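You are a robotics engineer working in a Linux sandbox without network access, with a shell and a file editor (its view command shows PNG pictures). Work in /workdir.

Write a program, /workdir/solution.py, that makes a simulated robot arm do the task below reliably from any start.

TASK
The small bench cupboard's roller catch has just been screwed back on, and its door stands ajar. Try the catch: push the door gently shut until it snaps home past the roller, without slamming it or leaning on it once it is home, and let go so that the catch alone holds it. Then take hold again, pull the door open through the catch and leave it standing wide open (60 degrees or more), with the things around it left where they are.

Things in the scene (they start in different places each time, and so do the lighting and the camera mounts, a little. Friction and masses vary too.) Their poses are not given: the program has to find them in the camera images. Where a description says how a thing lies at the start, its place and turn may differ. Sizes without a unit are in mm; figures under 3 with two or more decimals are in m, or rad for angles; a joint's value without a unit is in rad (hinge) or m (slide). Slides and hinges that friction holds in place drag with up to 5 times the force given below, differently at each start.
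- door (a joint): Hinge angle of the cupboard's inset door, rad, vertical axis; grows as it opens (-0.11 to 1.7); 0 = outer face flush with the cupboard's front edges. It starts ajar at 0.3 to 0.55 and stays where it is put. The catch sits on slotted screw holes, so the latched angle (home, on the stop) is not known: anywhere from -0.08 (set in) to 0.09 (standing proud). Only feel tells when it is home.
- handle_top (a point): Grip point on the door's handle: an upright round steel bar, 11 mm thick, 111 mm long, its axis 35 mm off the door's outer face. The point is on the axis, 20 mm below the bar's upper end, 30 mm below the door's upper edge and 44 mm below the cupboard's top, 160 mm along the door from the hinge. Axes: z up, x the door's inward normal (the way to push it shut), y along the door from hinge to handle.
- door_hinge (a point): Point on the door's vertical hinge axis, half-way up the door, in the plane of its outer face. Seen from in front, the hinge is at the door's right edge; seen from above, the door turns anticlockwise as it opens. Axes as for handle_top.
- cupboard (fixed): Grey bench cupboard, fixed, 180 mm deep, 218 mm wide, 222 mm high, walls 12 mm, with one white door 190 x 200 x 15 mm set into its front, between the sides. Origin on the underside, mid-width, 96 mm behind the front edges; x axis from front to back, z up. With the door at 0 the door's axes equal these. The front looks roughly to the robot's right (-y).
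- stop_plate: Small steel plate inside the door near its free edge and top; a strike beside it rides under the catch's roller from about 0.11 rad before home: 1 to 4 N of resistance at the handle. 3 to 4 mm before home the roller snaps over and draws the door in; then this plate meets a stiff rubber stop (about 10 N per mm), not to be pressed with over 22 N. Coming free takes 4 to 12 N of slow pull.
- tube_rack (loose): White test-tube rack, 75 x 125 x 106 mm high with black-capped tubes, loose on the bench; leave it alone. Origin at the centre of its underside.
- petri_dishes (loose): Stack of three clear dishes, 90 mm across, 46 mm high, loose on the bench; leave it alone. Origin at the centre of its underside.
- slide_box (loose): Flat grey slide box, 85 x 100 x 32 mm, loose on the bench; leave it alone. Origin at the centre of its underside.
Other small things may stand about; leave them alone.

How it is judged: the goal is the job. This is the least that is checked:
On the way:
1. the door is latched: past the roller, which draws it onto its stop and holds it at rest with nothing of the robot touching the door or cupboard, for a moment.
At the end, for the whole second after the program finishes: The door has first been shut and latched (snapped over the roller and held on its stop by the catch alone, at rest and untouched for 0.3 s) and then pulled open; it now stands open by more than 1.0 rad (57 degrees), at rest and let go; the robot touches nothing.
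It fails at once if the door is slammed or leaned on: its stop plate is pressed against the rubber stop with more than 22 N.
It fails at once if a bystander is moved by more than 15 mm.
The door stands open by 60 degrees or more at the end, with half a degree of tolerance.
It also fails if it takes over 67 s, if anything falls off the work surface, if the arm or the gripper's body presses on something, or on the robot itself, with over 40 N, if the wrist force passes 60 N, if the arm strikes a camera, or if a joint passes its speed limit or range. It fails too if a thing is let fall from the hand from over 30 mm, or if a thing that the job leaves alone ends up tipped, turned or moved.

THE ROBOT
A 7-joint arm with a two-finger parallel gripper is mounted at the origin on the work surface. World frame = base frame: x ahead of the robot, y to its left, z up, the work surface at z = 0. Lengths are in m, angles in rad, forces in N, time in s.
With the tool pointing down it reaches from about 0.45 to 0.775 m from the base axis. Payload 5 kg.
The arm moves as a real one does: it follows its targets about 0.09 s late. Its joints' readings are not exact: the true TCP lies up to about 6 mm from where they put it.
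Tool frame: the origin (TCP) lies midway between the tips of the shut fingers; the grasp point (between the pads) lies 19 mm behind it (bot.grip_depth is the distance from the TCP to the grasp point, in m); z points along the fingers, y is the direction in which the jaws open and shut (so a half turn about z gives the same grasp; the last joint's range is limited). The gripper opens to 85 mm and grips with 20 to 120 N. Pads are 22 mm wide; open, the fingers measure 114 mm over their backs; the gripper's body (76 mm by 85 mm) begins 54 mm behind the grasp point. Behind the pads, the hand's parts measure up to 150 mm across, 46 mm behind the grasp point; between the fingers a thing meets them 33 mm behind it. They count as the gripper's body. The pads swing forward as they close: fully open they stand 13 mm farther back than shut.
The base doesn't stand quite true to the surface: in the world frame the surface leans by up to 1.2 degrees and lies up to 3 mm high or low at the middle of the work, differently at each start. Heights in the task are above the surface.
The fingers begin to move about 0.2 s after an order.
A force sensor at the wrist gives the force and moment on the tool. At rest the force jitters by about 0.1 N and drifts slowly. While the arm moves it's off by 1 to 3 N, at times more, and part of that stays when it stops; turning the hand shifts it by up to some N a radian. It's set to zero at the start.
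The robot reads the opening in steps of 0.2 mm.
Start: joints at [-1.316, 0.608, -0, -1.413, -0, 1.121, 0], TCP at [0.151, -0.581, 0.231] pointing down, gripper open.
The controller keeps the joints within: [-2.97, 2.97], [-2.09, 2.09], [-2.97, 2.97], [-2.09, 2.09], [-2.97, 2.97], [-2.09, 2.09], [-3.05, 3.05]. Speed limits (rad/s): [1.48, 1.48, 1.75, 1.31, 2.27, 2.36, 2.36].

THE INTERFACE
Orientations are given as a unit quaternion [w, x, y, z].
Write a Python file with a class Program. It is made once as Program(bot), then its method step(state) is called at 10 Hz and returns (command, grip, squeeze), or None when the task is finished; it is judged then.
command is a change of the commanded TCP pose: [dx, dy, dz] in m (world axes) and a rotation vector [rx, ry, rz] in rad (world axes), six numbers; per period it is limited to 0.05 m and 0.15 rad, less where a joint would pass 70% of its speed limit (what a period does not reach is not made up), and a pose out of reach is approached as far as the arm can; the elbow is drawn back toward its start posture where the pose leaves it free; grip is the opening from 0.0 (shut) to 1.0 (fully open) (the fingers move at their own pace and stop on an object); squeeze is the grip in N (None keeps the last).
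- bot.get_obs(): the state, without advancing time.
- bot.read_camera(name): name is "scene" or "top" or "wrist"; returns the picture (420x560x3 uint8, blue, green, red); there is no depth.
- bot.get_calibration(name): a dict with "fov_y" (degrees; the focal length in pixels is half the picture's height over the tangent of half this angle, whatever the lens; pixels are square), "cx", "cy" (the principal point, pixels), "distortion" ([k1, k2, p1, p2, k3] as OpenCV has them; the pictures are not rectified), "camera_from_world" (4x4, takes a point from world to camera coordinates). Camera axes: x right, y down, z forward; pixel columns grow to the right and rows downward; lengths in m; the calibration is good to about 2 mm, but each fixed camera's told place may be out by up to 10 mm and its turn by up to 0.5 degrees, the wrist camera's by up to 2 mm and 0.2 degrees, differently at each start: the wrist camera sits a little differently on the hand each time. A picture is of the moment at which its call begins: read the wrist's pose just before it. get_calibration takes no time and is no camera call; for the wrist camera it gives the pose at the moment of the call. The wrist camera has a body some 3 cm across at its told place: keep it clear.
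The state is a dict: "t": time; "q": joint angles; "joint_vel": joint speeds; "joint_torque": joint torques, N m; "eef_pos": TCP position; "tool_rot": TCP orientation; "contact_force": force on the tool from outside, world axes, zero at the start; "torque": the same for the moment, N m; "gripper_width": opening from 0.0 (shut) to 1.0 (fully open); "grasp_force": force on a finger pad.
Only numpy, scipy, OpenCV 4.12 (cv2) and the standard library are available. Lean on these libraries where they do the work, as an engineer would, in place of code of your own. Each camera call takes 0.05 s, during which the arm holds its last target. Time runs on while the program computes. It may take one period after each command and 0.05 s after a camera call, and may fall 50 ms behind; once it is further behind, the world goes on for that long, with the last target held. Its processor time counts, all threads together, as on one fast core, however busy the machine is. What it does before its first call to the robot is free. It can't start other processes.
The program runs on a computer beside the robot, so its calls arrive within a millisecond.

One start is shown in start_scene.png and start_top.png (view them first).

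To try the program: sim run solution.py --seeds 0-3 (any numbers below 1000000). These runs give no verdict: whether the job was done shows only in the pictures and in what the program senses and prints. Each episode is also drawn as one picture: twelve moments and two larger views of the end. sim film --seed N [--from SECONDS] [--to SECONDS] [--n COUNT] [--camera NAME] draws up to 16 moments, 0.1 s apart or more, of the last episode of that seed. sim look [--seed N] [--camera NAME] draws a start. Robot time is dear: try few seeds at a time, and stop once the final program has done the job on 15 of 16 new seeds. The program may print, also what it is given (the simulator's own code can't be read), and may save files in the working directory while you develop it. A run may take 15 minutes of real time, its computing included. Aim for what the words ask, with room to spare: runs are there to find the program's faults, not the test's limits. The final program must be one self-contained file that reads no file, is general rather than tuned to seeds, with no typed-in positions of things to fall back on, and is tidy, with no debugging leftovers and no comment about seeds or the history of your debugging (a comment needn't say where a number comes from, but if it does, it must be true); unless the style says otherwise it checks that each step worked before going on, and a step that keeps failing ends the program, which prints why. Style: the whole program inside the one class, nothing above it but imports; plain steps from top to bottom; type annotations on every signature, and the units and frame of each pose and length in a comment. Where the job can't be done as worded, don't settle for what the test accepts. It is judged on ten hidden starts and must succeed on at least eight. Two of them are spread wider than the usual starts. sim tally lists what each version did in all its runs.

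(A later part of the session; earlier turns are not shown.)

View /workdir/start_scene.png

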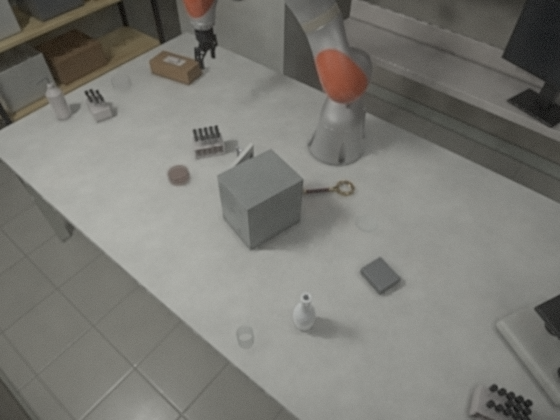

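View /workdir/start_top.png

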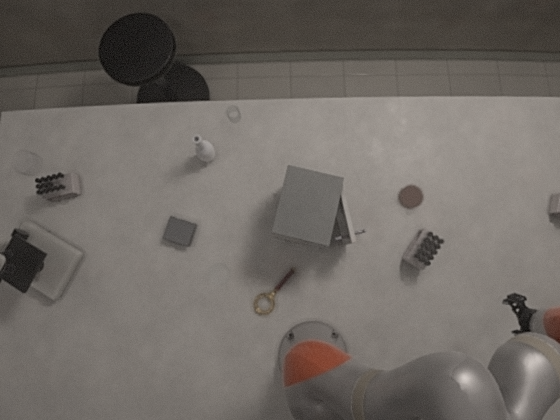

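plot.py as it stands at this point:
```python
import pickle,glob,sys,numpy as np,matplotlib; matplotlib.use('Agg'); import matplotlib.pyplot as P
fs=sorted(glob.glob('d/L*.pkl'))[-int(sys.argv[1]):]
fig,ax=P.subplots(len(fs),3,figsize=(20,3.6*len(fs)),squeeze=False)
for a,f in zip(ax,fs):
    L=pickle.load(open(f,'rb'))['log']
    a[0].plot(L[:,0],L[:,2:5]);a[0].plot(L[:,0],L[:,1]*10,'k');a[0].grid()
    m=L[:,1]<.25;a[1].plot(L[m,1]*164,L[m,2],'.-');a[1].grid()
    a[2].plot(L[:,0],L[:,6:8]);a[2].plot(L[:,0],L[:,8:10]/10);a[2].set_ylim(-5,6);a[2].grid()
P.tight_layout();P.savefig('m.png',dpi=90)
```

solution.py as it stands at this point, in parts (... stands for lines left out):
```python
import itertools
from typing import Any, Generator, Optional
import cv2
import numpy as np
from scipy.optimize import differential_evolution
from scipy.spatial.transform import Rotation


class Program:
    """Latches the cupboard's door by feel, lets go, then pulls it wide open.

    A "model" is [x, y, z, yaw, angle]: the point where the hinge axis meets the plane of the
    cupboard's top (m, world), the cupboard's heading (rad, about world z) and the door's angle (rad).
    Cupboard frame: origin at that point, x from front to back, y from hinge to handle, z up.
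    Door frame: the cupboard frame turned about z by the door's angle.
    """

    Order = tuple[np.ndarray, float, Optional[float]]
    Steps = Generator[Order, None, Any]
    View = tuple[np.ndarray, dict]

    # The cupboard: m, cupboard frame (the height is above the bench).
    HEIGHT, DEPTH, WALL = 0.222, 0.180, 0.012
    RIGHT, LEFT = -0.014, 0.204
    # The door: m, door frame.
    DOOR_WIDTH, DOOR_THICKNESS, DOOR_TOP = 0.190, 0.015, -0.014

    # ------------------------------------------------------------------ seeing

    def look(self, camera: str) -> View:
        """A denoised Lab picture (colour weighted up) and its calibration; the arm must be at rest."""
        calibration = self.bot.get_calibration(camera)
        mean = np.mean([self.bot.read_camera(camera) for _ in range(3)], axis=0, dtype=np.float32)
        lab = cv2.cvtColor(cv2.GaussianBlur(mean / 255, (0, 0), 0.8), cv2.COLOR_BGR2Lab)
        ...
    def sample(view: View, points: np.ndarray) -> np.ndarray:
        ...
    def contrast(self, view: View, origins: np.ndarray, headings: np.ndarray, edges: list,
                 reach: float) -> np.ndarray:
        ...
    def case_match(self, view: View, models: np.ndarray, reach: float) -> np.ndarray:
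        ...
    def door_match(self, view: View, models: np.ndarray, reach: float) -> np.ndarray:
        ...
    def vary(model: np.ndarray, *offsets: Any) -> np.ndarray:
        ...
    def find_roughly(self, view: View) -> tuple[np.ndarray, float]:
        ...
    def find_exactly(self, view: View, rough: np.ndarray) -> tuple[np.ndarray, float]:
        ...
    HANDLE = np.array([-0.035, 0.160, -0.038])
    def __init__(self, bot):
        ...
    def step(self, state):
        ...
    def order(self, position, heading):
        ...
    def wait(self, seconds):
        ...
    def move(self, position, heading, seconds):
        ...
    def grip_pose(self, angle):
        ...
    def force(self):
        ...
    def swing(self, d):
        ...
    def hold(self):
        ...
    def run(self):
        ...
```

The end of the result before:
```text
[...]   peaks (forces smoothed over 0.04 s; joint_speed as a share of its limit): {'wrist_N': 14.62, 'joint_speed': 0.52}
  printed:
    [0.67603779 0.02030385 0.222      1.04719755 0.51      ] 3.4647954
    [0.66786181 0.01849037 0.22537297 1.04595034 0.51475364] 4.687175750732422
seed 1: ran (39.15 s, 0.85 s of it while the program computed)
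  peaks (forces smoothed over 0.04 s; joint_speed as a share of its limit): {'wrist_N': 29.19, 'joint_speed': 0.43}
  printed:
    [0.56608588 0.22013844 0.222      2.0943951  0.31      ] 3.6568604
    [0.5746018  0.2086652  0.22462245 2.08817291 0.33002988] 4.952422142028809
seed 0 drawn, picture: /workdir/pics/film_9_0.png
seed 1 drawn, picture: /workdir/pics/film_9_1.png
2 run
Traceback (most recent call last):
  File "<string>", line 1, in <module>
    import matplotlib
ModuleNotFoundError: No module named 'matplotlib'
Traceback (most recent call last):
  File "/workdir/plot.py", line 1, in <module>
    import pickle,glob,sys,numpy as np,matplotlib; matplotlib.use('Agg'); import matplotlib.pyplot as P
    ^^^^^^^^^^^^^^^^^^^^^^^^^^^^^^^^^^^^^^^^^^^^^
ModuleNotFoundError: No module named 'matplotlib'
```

```bash
cd /workdir; cat > plot.py <<'E'
import pickle,glob,sys,numpy as np,cv2
fs=sorted(glob.glob('d/L*.pkl'))[-int(sys.argv[1]):]
C=[(0,0,220),(0,150,0),(220,0,0),(0,0,0),(150,0,150)]
def panel(x,ys,yr,dx,dy,W,H=330):
    im=np.full((H,W,3),255,'u1'); x0,x1=x.min(),x.max()
    X=lambda v:(v-x0)/(x1-x0)*(W-40)+30; Y=lambda v:H-15-(v-yr[0])/(yr[1]-yr[0])*(H-25)
    for v in np.arange(np.ceil(x0/dx)*dx,x1,dx): cv2.line(im,(int(X(v)),0),(int(X(v)),H),(220,)*3); cv2.putText(im,f'{v:g}',(int(X(v)),H-2),0,.4,0)
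    for v in np.arange(yr[0],yr[1]+.1,dy): cv2.line(im,(0,int(Y(v))),(W,int(Y(v))),(220,)*3); cv2.putText(im,f'{v:g}',(0,int(Y(v))),0,.4,0)
    for y,c in zip(ys,C): cv2.polylines(im,[np.c_[X(x),Y(y)].round().astype('i4')],False,c,1,cv2.LINE_AA)
    return im
rows=[]
for f in fs:
    L=pickle.load(open(f,'rb'))['log']; m=L[:,1]<.25
    rows.append(np.hstack([panel(L[:,0],[*L[:,2:5].T,L[:,1]*10],(-15,15),5,5,900),panel(L[m,1]*164,[L[m,2]],(-15,15),5,5,550),panel(L[:,0],[*L[:,6:8].T,*(L[:,8:10].T/10)],(-5,6),5,1,500)]))
cv2.imwrite('m.png',np.vstack(rows))
E
python3 plot.py 2
```

View /workdir/m.png

View /workdir/pics/film_9_1.png

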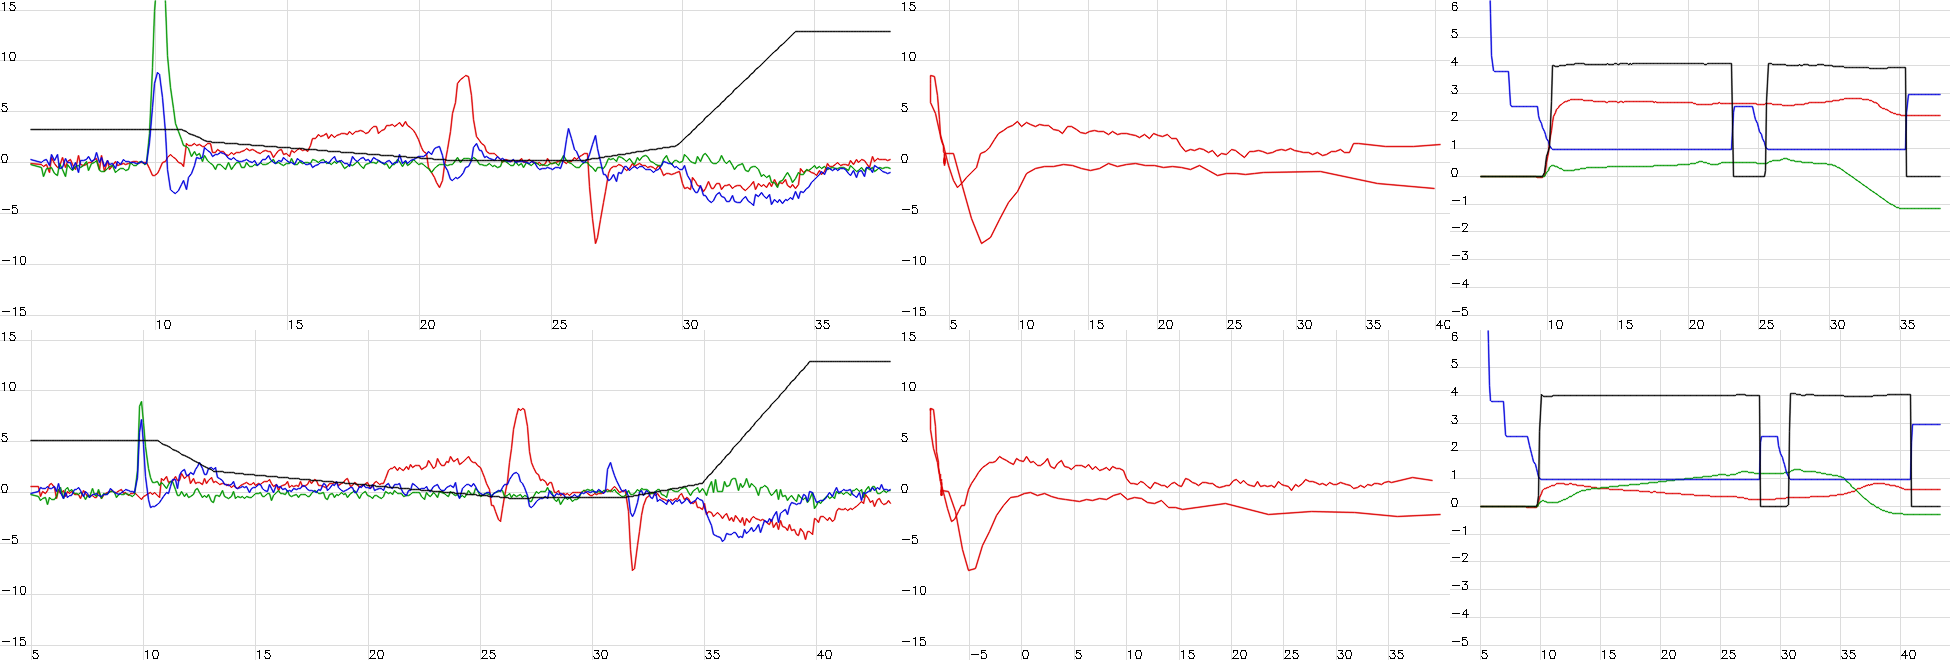

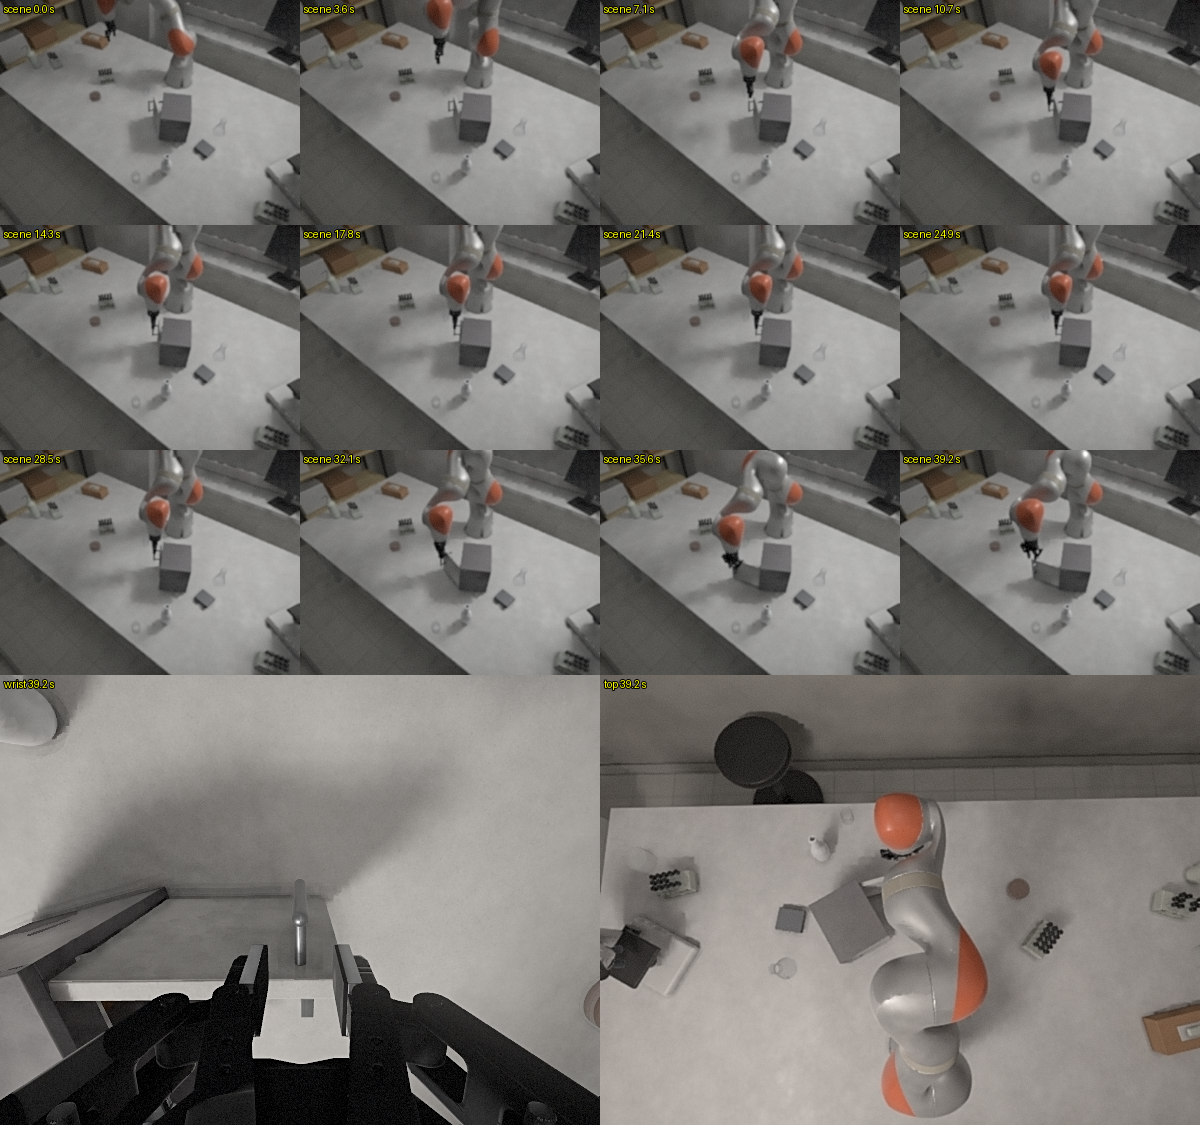

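```bash
cd /workdir; cat > head.txt <<'E'
import itertools
from typing import Any, Generator, Optional

import cv2
import numpy as np
from scipy.optimize import differential_evolution
from scipy.spatial.transform import Rotation


class Program:
    """Latches the cupboard's door by feel, lets go, then pulls it wide open.

    A "model" is [x, y, z, yaw, angle]: the point where the hinge axis meets the plane of the
    cupboard's top (m, world), the cupboard's turn about world z (rad) and the door's angle (rad).
    Cupboard frame: origin at that point, x from front to back, y from hinge to handle, z up.
    Door frame: the cupboard frame turned about z by the door's angle.
    The hand always points down, so its pose is a TCP position (m, world) and a "heading", the
    direction of the tool's x axis (rad, about world z). On the handle, the jaws shut along the door.
    """

    Order = tuple[np.ndarray, float, float]
    Steps = Generator[Order, None, Any]
    View = tuple[np.ndarray, dict]

    PERIOD = 0.1  # s
    # The cupboard: sizes in m; RIGHT and LEFT are the y of its outer sides (m, cupboard frame).
    HEIGHT, DEPTH, WALL = 0.222, 0.180, 0.012
    RIGHT, LEFT = -0.014, 0.204
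    # The door: sizes in m; DOOR_TOP is the z of its upper face (m, door frame).
    DOOR_WIDTH, DOOR_THICKNESS, DOOR_TOP = 0.190, 0.015, -0.014
    # Grip point (m, door frame): 6 mm above handle_top, to keep the hand clear of the cupboard's top.
    HANDLE = np.array([-0.035, 0.160, -0.038])
    # Unit vectors at the handle (door frame): the way it opens, away from the hinge, up.
    AXES = Rotation.from_euler("z", np.arctan2(-HANDLE[0], HANDLE[1])).apply(np.diag([-1.0, 1.0, 1.0]))
    # Door angles, rad: feel for home between the first two; aim for WIDE; accept no less than LEAST.
    NEAR_HOME, PAST_HOME, WIDE, LEAST = 0.18, -0.14, np.radians(70), np.radians(60)
    JAWS_FULL, JAWS_CLEAR = 0.085, 0.035  # openings, m
    SQUEEZE = 40.0  # N

    def __init__(self, bot: Any) -> None:
        self.bot = bot
        self.state = bot.get_obs()
        self.position, self.heading = self.hand_pose()  # as commanded: m, world; rad
        self.jaws = self.JAWS_FULL  # commanded opening, m
        self.model = np.zeros(5)
        self.angle = 0.0  # door angle the hand is commanded to, rad
        self.give = np.zeros(3)  # correction to the grip point, found by feel: m, door frame
        self.tare = np.zeros(3)  # force reading of the free hand: N, world
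        self.steps = self.run()

    def step(self, state: dict) -> Optional[Order]:
        self.state = state
        try:
            return next(self.steps, None)
        except RuntimeError as reason:
            print(f"Stopped: {reason}.")
            return None

    # ------------------------------------------------------------------ the job

    def run(self) -> Steps:
        yield from self.find_door()
        yield from self.reach_handle()
        yield from self.take_hold()
        for _ in range(2):
            yield from self.push_home()
            yield from self.let_go()
            yield from self.take_hold()
            if (yield from self.pull_through_catch()):
                break
        else:
            yield from self.let_go()
            raise RuntimeError("the catch did not hold the door, in two tries")
        yield from self.swing_wide()
        yield from self.let_go()
        yield from self.check_open()

    def find_door(self) -> Steps:
        """Finds the cupboard from overhead, then with the wrist camera until two views agree."""
        self.model, match = self.find_roughly(self.look("top"))
        if match < 1.8:
            raise RuntimeError("no cupboard in the overhead picture")
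        yield from self.move(self.position + [0.03, 0.03, 0.12], self.heading, 0.9)  # up and clear: m, world
        seen = []  # grip points, m, world
        for height, seconds in ((0.16, 3.2), (0.12, 0.6), (0.14, 0.6), (0.11, 0.6)):  # m over the top; s
            yield from self.move(*self.pose_at([-0.012, 0.095, height], 0.0), seconds)
            yield from self.settle()
            model, match = self.find_exactly(self.look("wrist"), self.model)
            if match < 3.0:
                continue
            self.model, self.angle = model, model[4]
            handle, _ = self.pose_at(self.HANDLE, self.angle)
            if any(np.linalg.norm(handle - earlier) < 0.006 for earlier in seen):
                print(f"The door stands at {self.angle:.2f} rad.")
                return
            seen.append(handle)
        raise RuntimeError("the wrist pictures do not agree on where the handle is")

    def reach_handle(self) -> Steps:
        """Lowers the open jaws around the top of the bar, backing off if they meet anything."""
        grip, heading = self.grip_pose()
        above = grip + [0, 0, 0.06]  # m, world
        self.jaws = self.JAWS_CLEAR
        yield from self.move(above, heading, 1.4)
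        yield from self.settle()
        for order in self.move(grip, heading, 1.6):
            if np.linalg.norm(self.felt()) > 8.0:  # N
                yield from self.move(above, heading, 1.0)
                raise RuntimeError("the fingers met something on the way down to the handle")
            yield order
        yield from self.settle()
        if np.linalg.norm(self.position - grip) > 0.004:  # m
            raise RuntimeError("the handle is out of reach")

    def take_hold(self) -> Steps:
        """Shuts the jaws slowly, pausing while the hand centres itself on the bar."""
        self.jaws = 0.020  # m
        for _ in range(45):
            if self.jaws < 0.008:
                break
            if abs(self.felt()[1]) < 3.0:  # N
                self.jaws -= 0.0006
            yield self.swing(0.0)
        self.jaws = 0.0
        for _ in range(6):
            yield self.swing(0.0)
        self.check_hold()

    def push_home(self) -> Steps:
        """Creeps through the catch until the rubber stop answers, then takes the load off."""
        while self.angle > self.NEAR_HOME:
            if self.felt()[0] > 10.0:  # N
                raise RuntimeError("something blocks the door on its way shut")
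            yield self.swing(-0.01)
        resistance = []  # N, one reading for each 0.33 mm of the handle's travel
        while True:
            resistance.append(self.felt()[0])
            # Only the stop, after the snap, makes the force rise this much this quickly.
            if resistance[-1] > np.clip(min(resistance[-8:]) + 4.5, 2.5, 10.0):
                break
            if self.angle < self.PAST_HOME:
                raise RuntimeError("the door met no stop")
            yield self.swing(-0.002)
        for _ in range(8):
            yield self.swing(np.clip(self.felt()[0] * 3e-4, -0.002, 0.002))
        self.check_hold()
        print(f"Felt the stop at {self.angle:.3f} rad.")

    def let_go(self) -> Steps:
        """Opens the jaws clear of the bar and leaves the door to itself for a second."""
        self.jaws = self.JAWS_CLEAR
        yield from self.wait(1.2)
        yield from self.settle()
        if self.state["gripper_width"] * self.JAWS_FULL < 0.028 or self.state["grasp_force"] > 1.0:  # m; N
            raise RuntimeError("the fingers did not come clear of the handle")

    def pull_through_catch(self) -> Steps:
        """Pulls slowly for 12 mm; returns whether the catch resisted and then came free."""
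        pull = []  # N
        for _ in range(25):
            yield self.swing(0.003)
            pull.append(-self.felt()[0])
            if pull[-1] > 25.0:
                raise RuntimeError("the catch does not come free")
        self.check_hold()
        print(f"The door came free with {max(pull):.1f} N of pull.")
        return max(pull) > max(2.5, np.median(pull[-5:]) + 1.5)

    def swing_wide(self) -> Steps:
        """Draws the door along its arc, stopping early if it resists, and brings it to rest."""
        start = self.angle
        for share in self.ramp(6.0):
            if np.linalg.norm(self.felt()) > 20.0:  # N
                break
            yield self.swing(start + share * (self.WIDE - start) - self.angle)
        for _ in range(6):
            yield self.swing(0.0)
        self.check_hold()

    def check_open(self) -> Steps:
        """Lifts the hand away and measures the door's angle with the wrist camera."""
        yield from self.move(self.position + [0, 0, 0.08], self.heading, 1.0)  # m, world
        self.jaws = self.JAWS_FULL
        yield from self.move(*self.pose_at([0.03, 0.11, 0.11], self.angle), 1.2)
        yield from self.settle()
        models = self.vary(np.r_[self.model[:4], 0], 0, 0, 0, 0, np.arange(0.6, 1.7, 0.005))
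        match = self.door_match(self.look("wrist"), models, 0.003)
        angle = models[match.argmax(), 4]
        if match.max() < 1.0 or angle < self.LEAST:
            raise RuntimeError(f"the door is not seen wide open (best guess {np.degrees(angle):.0f} degrees)")
        print(f"Done: the door stands open at {np.degrees(angle):.0f} degrees.")

    # ------------------------------------------------------------------ moving and feeling

    def hand_pose(self) -> tuple[np.ndarray, float]:
        """The measured TCP position (m, world) and heading (rad)."""
        tool_x = Rotation.from_quat(self.state["tool_rot"], scalar_first=True).apply([1, 0, 0])
        return np.array(self.state["eef_pos"]), float(np.arctan2(tool_x[1], tool_x[0]))

    def pose_at(self, point: Any, angle: float) -> tuple[np.ndarray, float]:
        """Hand pose at `point` (m, door frame at door `angle`), camera on the door's outer side."""
        turn = self.model[3] + angle
        return self.model[:3] + Rotation.from_euler("z", turn).apply(point), turn - np.pi

    def grip_pose(self) -> tuple[np.ndarray, float]:
        """Hand pose that has the handle between the pads at the commanded door angle."""
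        return self.pose_at(self.HANDLE + self.give - [0, 0, self.bot.grip_depth], self.angle)

    def order(self, position: np.ndarray, heading: float) -> Order:
        """One period's order, taking the command to `position` (m, world) and `heading` (rad)."""
        command = np.r_[position - self.position, 0, 0, heading - self.heading]
        self.position, self.heading = position, heading
        return command, self.jaws / self.JAWS_FULL, self.SQUEEZE

    def ramp(self, seconds: float) -> np.ndarray:
        """Shares of a move, one a period, that start and end gently."""
        time = np.linspace(0, 1, round(seconds / self.PERIOD) + 1)[1:]
        return time * time * (3 - 2 * time)

    def move(self, position: np.ndarray, heading: float, seconds: float) -> Steps:
        """Goes in a straight line to `position` (m, world) and `heading` (rad)."""
        start, start_heading = self.position, self.heading
        for share in self.ramp(seconds):
            yield self.order(start + share * (position - start), start_heading + share * (heading - start_heading))

    def wait(self, seconds: float) -> Steps:
        yield from self.move(self.position, self.heading, seconds)

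    def settle(self) -> Steps:
        """Lets the free hand come to rest, then takes up its measured pose and zeroes the force."""
        yield from self.wait(0.3)
        readings = []
        for order in self.wait(0.3):
            yield order
            readings.append(self.state["contact_force"])
        self.tare = np.mean(readings, axis=0)
        self.position, self.heading = self.hand_pose()

    def felt(self) -> np.ndarray:
        """The force on the hand (N) along AXES."""
        door = Rotation.from_euler("z", self.model[3] + self.angle)
        return self.AXES @ door.apply(self.state["contact_force"] - self.tare, inverse=True)

    def swing(self, turn: float) -> Order:
        """Turns the door by `turn` (rad), giving way to any force across the handle's arc."""
        compliance = np.array([0.0, 2.5e-5, 1.5e-5])  # m per N and period, along AXES
        self.give += np.clip(self.felt() * compliance, -0.0005, 0.0005) @ self.AXES
        self.angle += turn
        return self.order(*self.grip_pose())

    def check_hold(self) -> None:
        """Ends the program unless the jaws are clamped on something as thick as the bar."""
        opening = self.state["gripper_width"] * self.JAWS_FULL  # m
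        if not 0.006 < opening < 0.015 or self.state["grasp_force"] < 10.0:
            raise RuntimeError(f"the handle is not in the jaws (they stand {opening * 1000:.1f} mm apart)")

E
python3 - <<'E'
v=open('vision_part.py').read()
open('solution.py','w').write(open('head.txt').read()+v[v.index('    # ------------------------------------------------------------------ seeing'):])
w=open('wrap.txt').read().replace('s.force()','s.felt()').replace("if hasattr(s,'angle') and hasattr(s,'model'):","if s.angle!=0:")
w=w.replace("    def step(","""    def find_exactly(s,v,r):
        m,k=Base.find_exactly(s,v,r); print('  fit',m.round(4),round(k,2),'d',(m-r).round(4)); return m,k
    def find_roughly(s,v):
        m,k=Base.find_roughly(s,v); print('  rough',round(float(k),2)); return m,k
    def step(""")
open('wrap.txt','w').write(w)
E
cat solution.py wrap.txt > dbg.py; sim run dbg.py --seeds 2-5 && python3 plot.py 4
```

View /workdir/m.png

```text
seed 2: ran (48.78 s, 0.88 s of it while the program computed)
  peaks (forces smoothed over 0.04 s; joint_speed as a share of its limit): {'wrist_N': 9.01, 'joint_speed': 0.47}
  printed:
      rough 3.5
      fit [0.6876 0.0576 0.225  1.22   0.5179] 5.13 d [-0.0061 -0.0005  0.003   0.0332 -0.0321]
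      fit [0.6872 0.0571 0.2242 1.1987 0.5358] 5.19 d [-0.0005 -0.0005 -0.0008 -0.0213  0.0179]
    The door stands at 0.54 rad.
    Felt the stop at -0.017 rad.
    The door came free with 7.6 N of pull.
    Done: the door stands open at 70 degrees.
seed 3: ran (43.04 s, 0.84 s of it while the program computed)
  peaks (forces smoothed over 0.04 s; joint_speed as a share of its limit): {'wrist_N': 8.82, 'joint_speed': 0.37}
  printed:
      rough 3.43
      fit [0.5834 0.1251 0.2211 1.797  0.3667] 5.55 d [-0.0035  0.0036 -0.0009 -0.0181  0.0167]
      fit [0.5839 0.1251 0.2217 1.7964 0.3663] 5.66 d [ 0.0005  0.      0.0006 -0.0006 -0.0005]
    The door stands at 0.37 rad.
    Felt the stop at 0.061 rad.
    The door came free with 6.3 N of pull.
    Done: the door stands open at 70 degrees.
seed 4: ran (47.85 s, 0.75 s of it while the program computed)
  peaks (forces smoothed over 0.04 s; joint_speed as a share of its limit): {'wrist_N': 8.37, 'joint_speed': 0.38}
  printed:
      rough 2.56
      fit [0.6939 0.0092 0.2258 1.4804 0.5424] 4.4 d [ 0.0062 -0.004   0.0038  0.0143 -0.0076]
      fit [0.6939 0.0091 0.2258 1.4797 0.5425] 4.52 d [ 0.     -0.      0.     -0.0007  0.0001]
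    The door stands at 0.54 rad.
    Felt the stop at -0.014 rad.
    The door came free with 8.2 N of pull.
    Done: the door stands open at 69 degrees.
seed 5: ran (42.82 s, 1.02 s of it while the program computed)
  peaks (forces smoothed over 0.04 s; joint_speed as a share of its limit): {'wrist_N': 9.67, 'joint_speed': 0.46}
  printed:
      rough 3.36
      fit [ 0.6175 -0.0078  0.2207  1.0821  0.3963] 4.79 d [-0.0001 -0.0005 -0.0013  0.      0.0163]
      fit [ 0.6181 -0.0083  0.2235  1.085   0.3939] 4.92 d [ 0.0007 -0.0005  0.0028  0.0029 -0.0024]
    The door stands at 0.39 rad.
    Felt the stop at 0.068 rad.
    The door came free with 6.2 N of pull.
    Done: the door stands open at 69 degrees.
seed 2 drawn, picture: /workdir/pics/film_13_2.png
seed 3 drawn, picture: /workdir/pics/film_13_3.png
seed 4 drawn, picture: /workdir/pics/film_13_4.png
seed 5 drawn, picture: /workdir/pics/film_13_5.png
4 run
```

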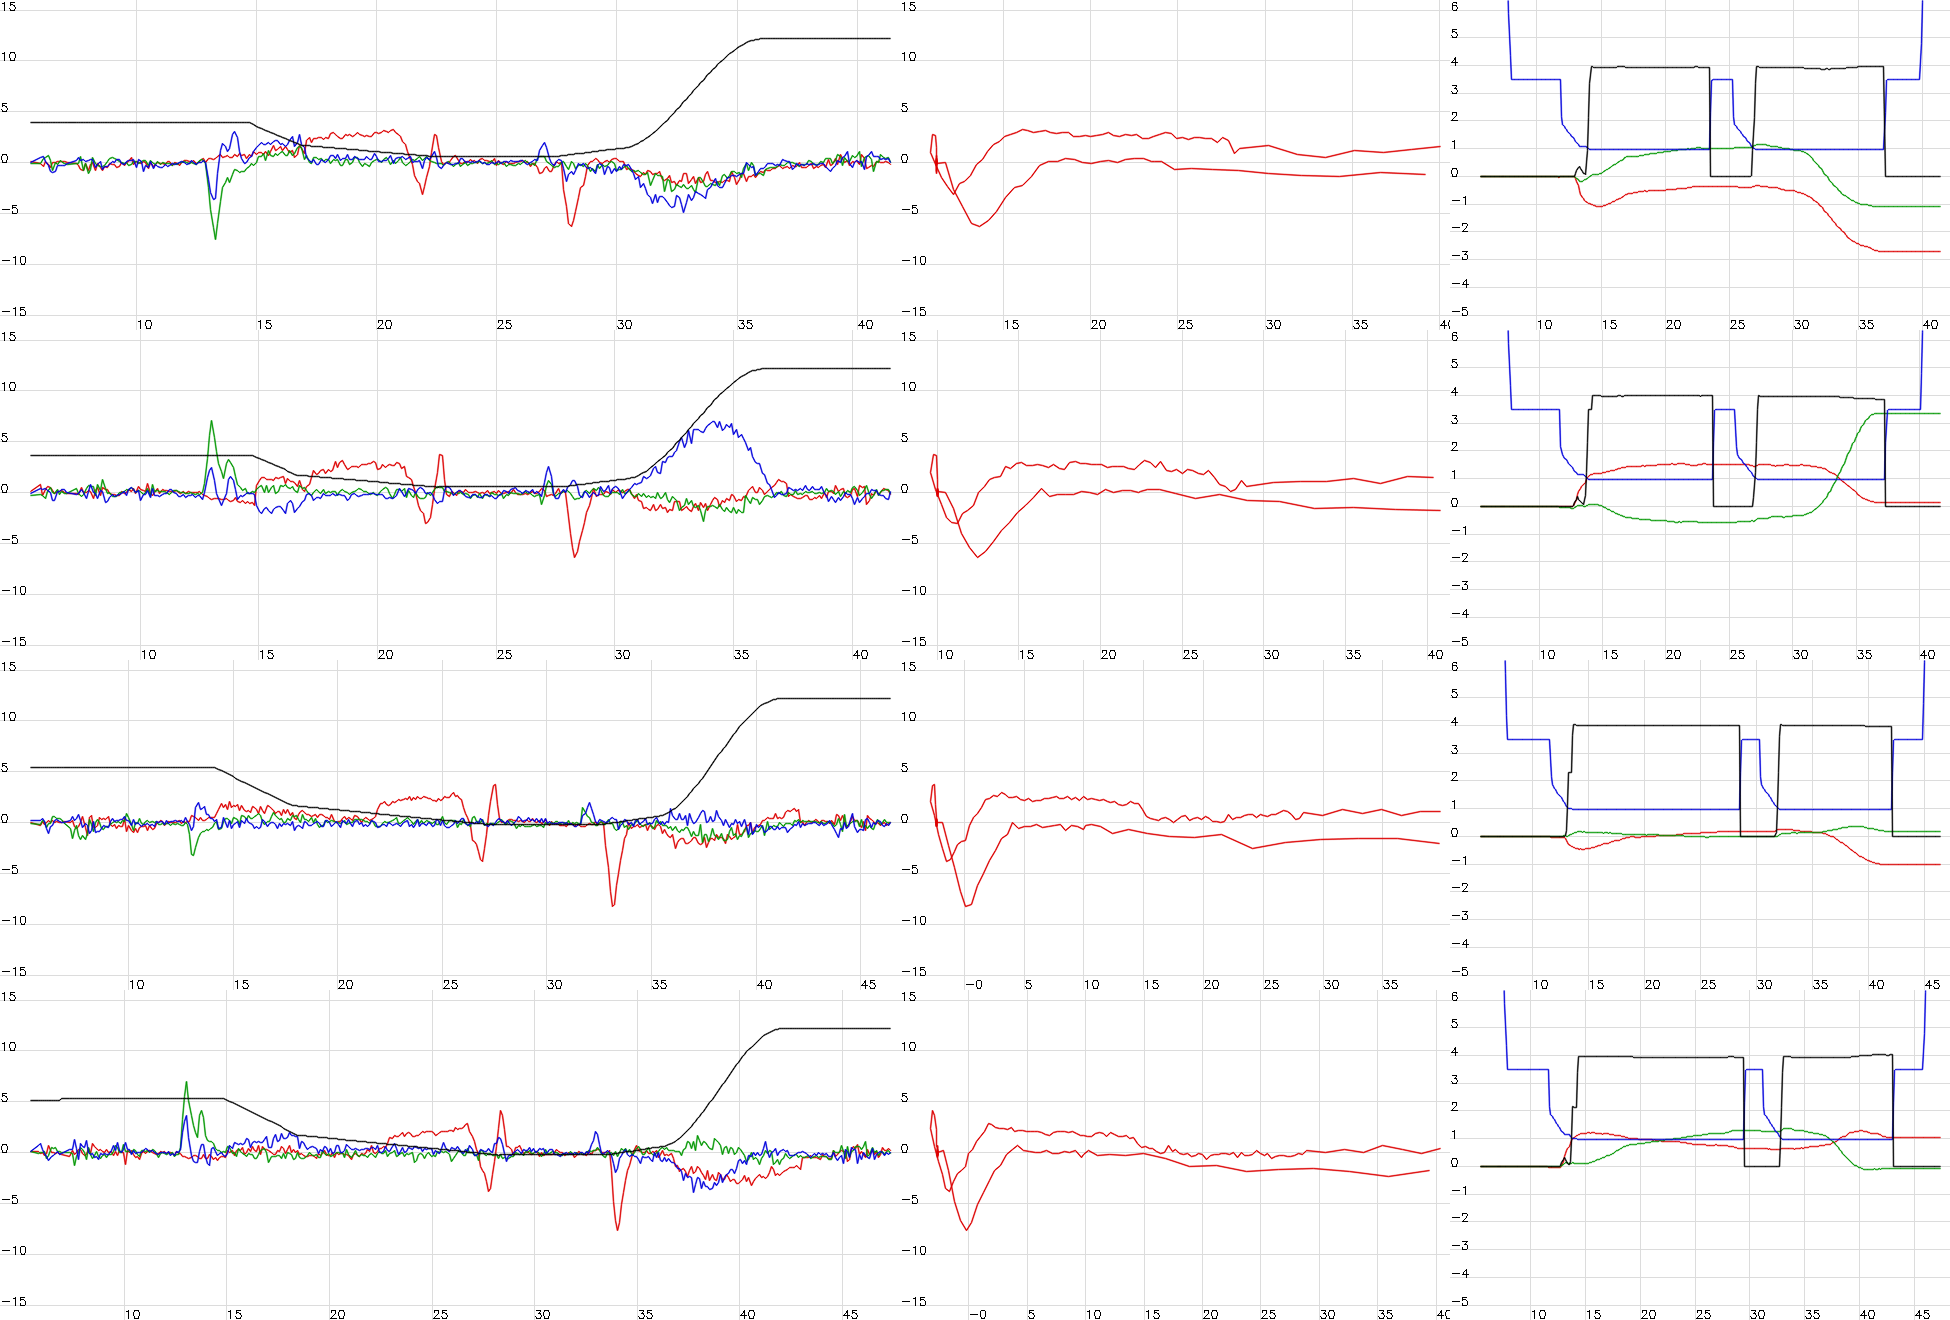

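```bash
cd /workdir; python3 - <<'E'
s=open('solution.py').read()
def rep(a,b):
    global s
    assert s.count(a)==1,a
    s=s.replace(a,b)
rep('''        yield from self.find_door()
        yield from self.reach_handle()
        yield from self.take_hold()
        for _ in range(2):
            yield from self.push_home()
            yield from self.let_go()
            yield from self.take_hold()
''','''        yield from self.find_cupboard()
        for _ in range(2):
            yield from self.find_handle()
            if (yield from self.reach_handle()) and (yield from self.take_hold()):
                break
            self.jaws = self.JAWS_CLEAR
            yield from self.wait(0.6)
            yield from self.lift_away()
        else:
            raise RuntimeError("could not get hold of the handle, in two tries")
        for _ in range(2):
            yield from self.push_home()
            yield from self.let_go()
            if not (yield from self.take_hold()):
                raise RuntimeError("the handle did not stay where it was let go")
''')
rep('''        yield from self.let_go()
        yield from self.check_open()
''','''        yield from self.let_go()
        yield from self.lift_away()
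        yield from self.check_open()
''')
rep('''    def find_door(self) -> Steps:
        """Finds the cupboard from overhead, then with the wrist camera until two views agree."""
''','''    def find_cupboard(self) -> Steps:
        """Finds the cupboard roughly in the overhead picture and brings the hand high above it."""
''')
rep('''        seen = []  # grip points, m, world
        for height, seconds in ((0.16, 3.2), (0.12, 0.6), (0.14, 0.6), (0.11, 0.6)):  # m over the top; s
            yield from self.move(*self.pose_at([-0.012, 0.095, height], 0.0), seconds)
''','''        yield from self.move(*self.pose_at([-0.012, 0.095, 0.16], 0.0), 3.2)

    def find_handle(self) -> Steps:
        """Looks down on the door with the wrist camera, from several heights, until two views agree."""
        seen = []  # grip points, m, world
        for height in (0.16, 0.12, 0.14, 0.11):  # m above the cupboard's top
            position, heading = self.pose_at([-0.012, 0.095, height], 0.0)
            yield from self.move(position, heading, 0.2 + 12 * np.linalg.norm(position - self.position))
''')
rep('''bar, backing off if they meet anything."""
        grip, heading = self.grip_pose()
        above = grip + [0, 0, 0.06]  # m, world
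        self.jaws = self.JAWS_CLEAR
        yield from self.move(above, heading, 1.4)
''','''bar; returns whether they got there untouched."""
        self.jaws, self.give = self.JAWS_CLEAR, np.zeros(3)
        grip, heading = self.grip_pose()
        yield from self.move(grip + [0, 0, 0.06], heading, 1.4)  # m, world
''')
rep('''                yield from self.move(above, heading, 1.0)
                raise RuntimeError("the fingers met something on the way down to the handle")
''','''                return False
''')
rep('''        if np.linalg.norm(self.position - grip) > 0.004:  # m
            raise RuntimeError("the handle is out of reach")
''','''        return np.linalg.norm(self.position - grip) < 0.004  # m
''')
rep('''centres itself on the bar."""
        self.jaws = 0.020  # m
        for _ in range(45):''','''centres itself; returns whether it holds the bar."""
        self.jaws = 0.022  # m
        for _ in range(50):''')
rep('''            yield self.swing(0.0)
        self.check_hold()

    def push_home''','''            yield self.swing(0.0)
        return self.holds_bar()

    def push_home''')
rep('''    def check_open(self) -> Steps:
        """Lifts the hand away and measures the door's angle with the wrist camera."""
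        yield from self.move(self.position + [0, 0, 0.08], self.heading, 1.0)  # m, world
        self.jaws = self.JAWS_FULL
''','''    def lift_away(self) -> Steps:
        """Raises the fingers above the cupboard and spreads them out of the wrist camera's view."""
        yield from self.move(self.position + [0, 0, 0.08], self.heading, 1.0)  # m, world
        self.jaws = self.JAWS_FULL

    def check_open(self) -> Steps:
        """Measures the door's angle with the wrist camera."""
''')
i=s.index('    def check_hold'); j=s.index('    # ------------------------------------------------------------------ seeing')
s=s[:i]+'''    def holds_bar(self) -> bool:
        """Whether the jaws are clamped on something as thick as the bar."""
        opening = self.state["gripper_width"] * self.JAWS_FULL  # m
        return 0.006 < opening < 0.015 and self.state["grasp_force"] > 10.0

    def check_hold(self) -> None:
        if not self.holds_bar():
            raise RuntimeError("the handle slipped out of the jaws")

'''+s[j:]
rep('''        """Hand pose at `point` (m, door frame at door `angle`), camera on the door's outer side."""''','''        """Hand pose with the TCP at `point` (m, door frame at `angle` rad), camera on the outer side."""''')
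open('solution.py','w').write(s)
w=open('wrap.txt').read()
w=w.replace("            pickle.dump(dict(","            s.look('top')\n            pickle.dump(dict(")
open('wrap.txt','w').write(w)
E
cat solution.py wrap.txt > dbg.py; sim run dbg.py --seeds 100-103 && python3 plot.py 4
```

View /workdir/pics/film_13_2.png

View /workdir/m.png

```text
seed 100: ran (51.43 s, 0.78 s of it while the program computed)
  peaks (forces smoothed over 0.04 s; joint_speed as a share of its limit): {'wrist_N': 6.57, 'joint_speed': 0.38}
  printed:
      rough 2.86
      fit [ 0.6886 -0.0558  0.2219  1.2804  0.5534] 4.5 d [ 0.0034  0.011  -0.0001 -0.0112  0.0034]
      fit [ 0.6888 -0.0558  0.2222  1.2804  0.553 ] 4.65 d [ 0.0002 -0.      0.0003  0.     -0.0003]
    The door stands at 0.55 rad.
    Felt the stop at -0.067 rad.
    The door came free with 6.8 N of pull.
    Done: the door stands open at 69 degrees.
seed 101: ran (45.5 s, 0.95 s of it while the program computed)
  peaks (forces smoothed over 0.04 s; joint_speed as a share of its limit): {'wrist_N': 9.44, 'joint_speed': 0.38}
  printed:
      rough 2.95
      fit [0.6487 0.0475 0.2249 1.5105 0.3941] 4.53 d [0.0013 0.0024 0.0029 0.0095 0.0041]
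      fit [0.6489 0.0475 0.2245 1.5087 0.395 ] 4.71 d [ 0.0002 -0.0001 -0.0004 -0.0018  0.0009]
    The door stands at 0.39 rad.
    Felt the stop at 0.032 rad.
    The door came free with 7.5 N of pull.
    Done: the door stands open at 69 degrees.
seed 102: ran (49.32 s, 0.77 s of it while the program computed)
  peaks (forces smoothed over 0.04 s; joint_speed as a share of its limit): {'wrist_N': 10.06, 'joint_speed': 0.49}
  printed:
      rough 3.28
      fit [ 0.6554 -0.0219  0.2188  0.9428  0.5284] 4.53 d [-0.0083 -0.0096 -0.0032  0.0003 -0.0016]
      fit [ 0.6556 -0.0216  0.219   0.9423  0.5311] 4.62 d [ 0.0001  0.0003  0.0002 -0.0005  0.0027]
    The door stands at 0.53 rad.
    Felt the stop at -0.023 rad.
    The door came free with 8.1 N of pull.
    Done: the door stands open at 70 degrees.
seed 103: ran (49.58 s, 1.03 s of it while the program computed)
  peaks (forces smoothed over 0.04 s; joint_speed as a share of its limit): {'wrist_N': 9.06, 'joint_speed': 0.42}
  printed:
      rough 2.99
      fit [ 0.6564 -0.0475  0.2207  1.2152  0.3625] 4.8 d [ 0.0025 -0.0149 -0.0013  0.0284 -0.0175]
      fit [ 0.6565 -0.0479  0.221   1.2119  0.3622] 5.09 d [ 0.0001 -0.0004  0.0003 -0.0033 -0.0003]
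    The door stands at 0.36 rad.
    Felt the stop at -0.055 rad.
    The door came free with 7.4 N of pull.
    Done: the door stands open at 69 degrees.
seed 100 drawn, picture: /workdir/pics/film_17_100.png
seed 101 drawn, picture: /workdir/pics/film_17_101.png
seed 102 drawn, picture: /workdir/pics/film_17_102.png
seed 103 drawn, picture: /workdir/pics/film_17_103.png
4 run
```

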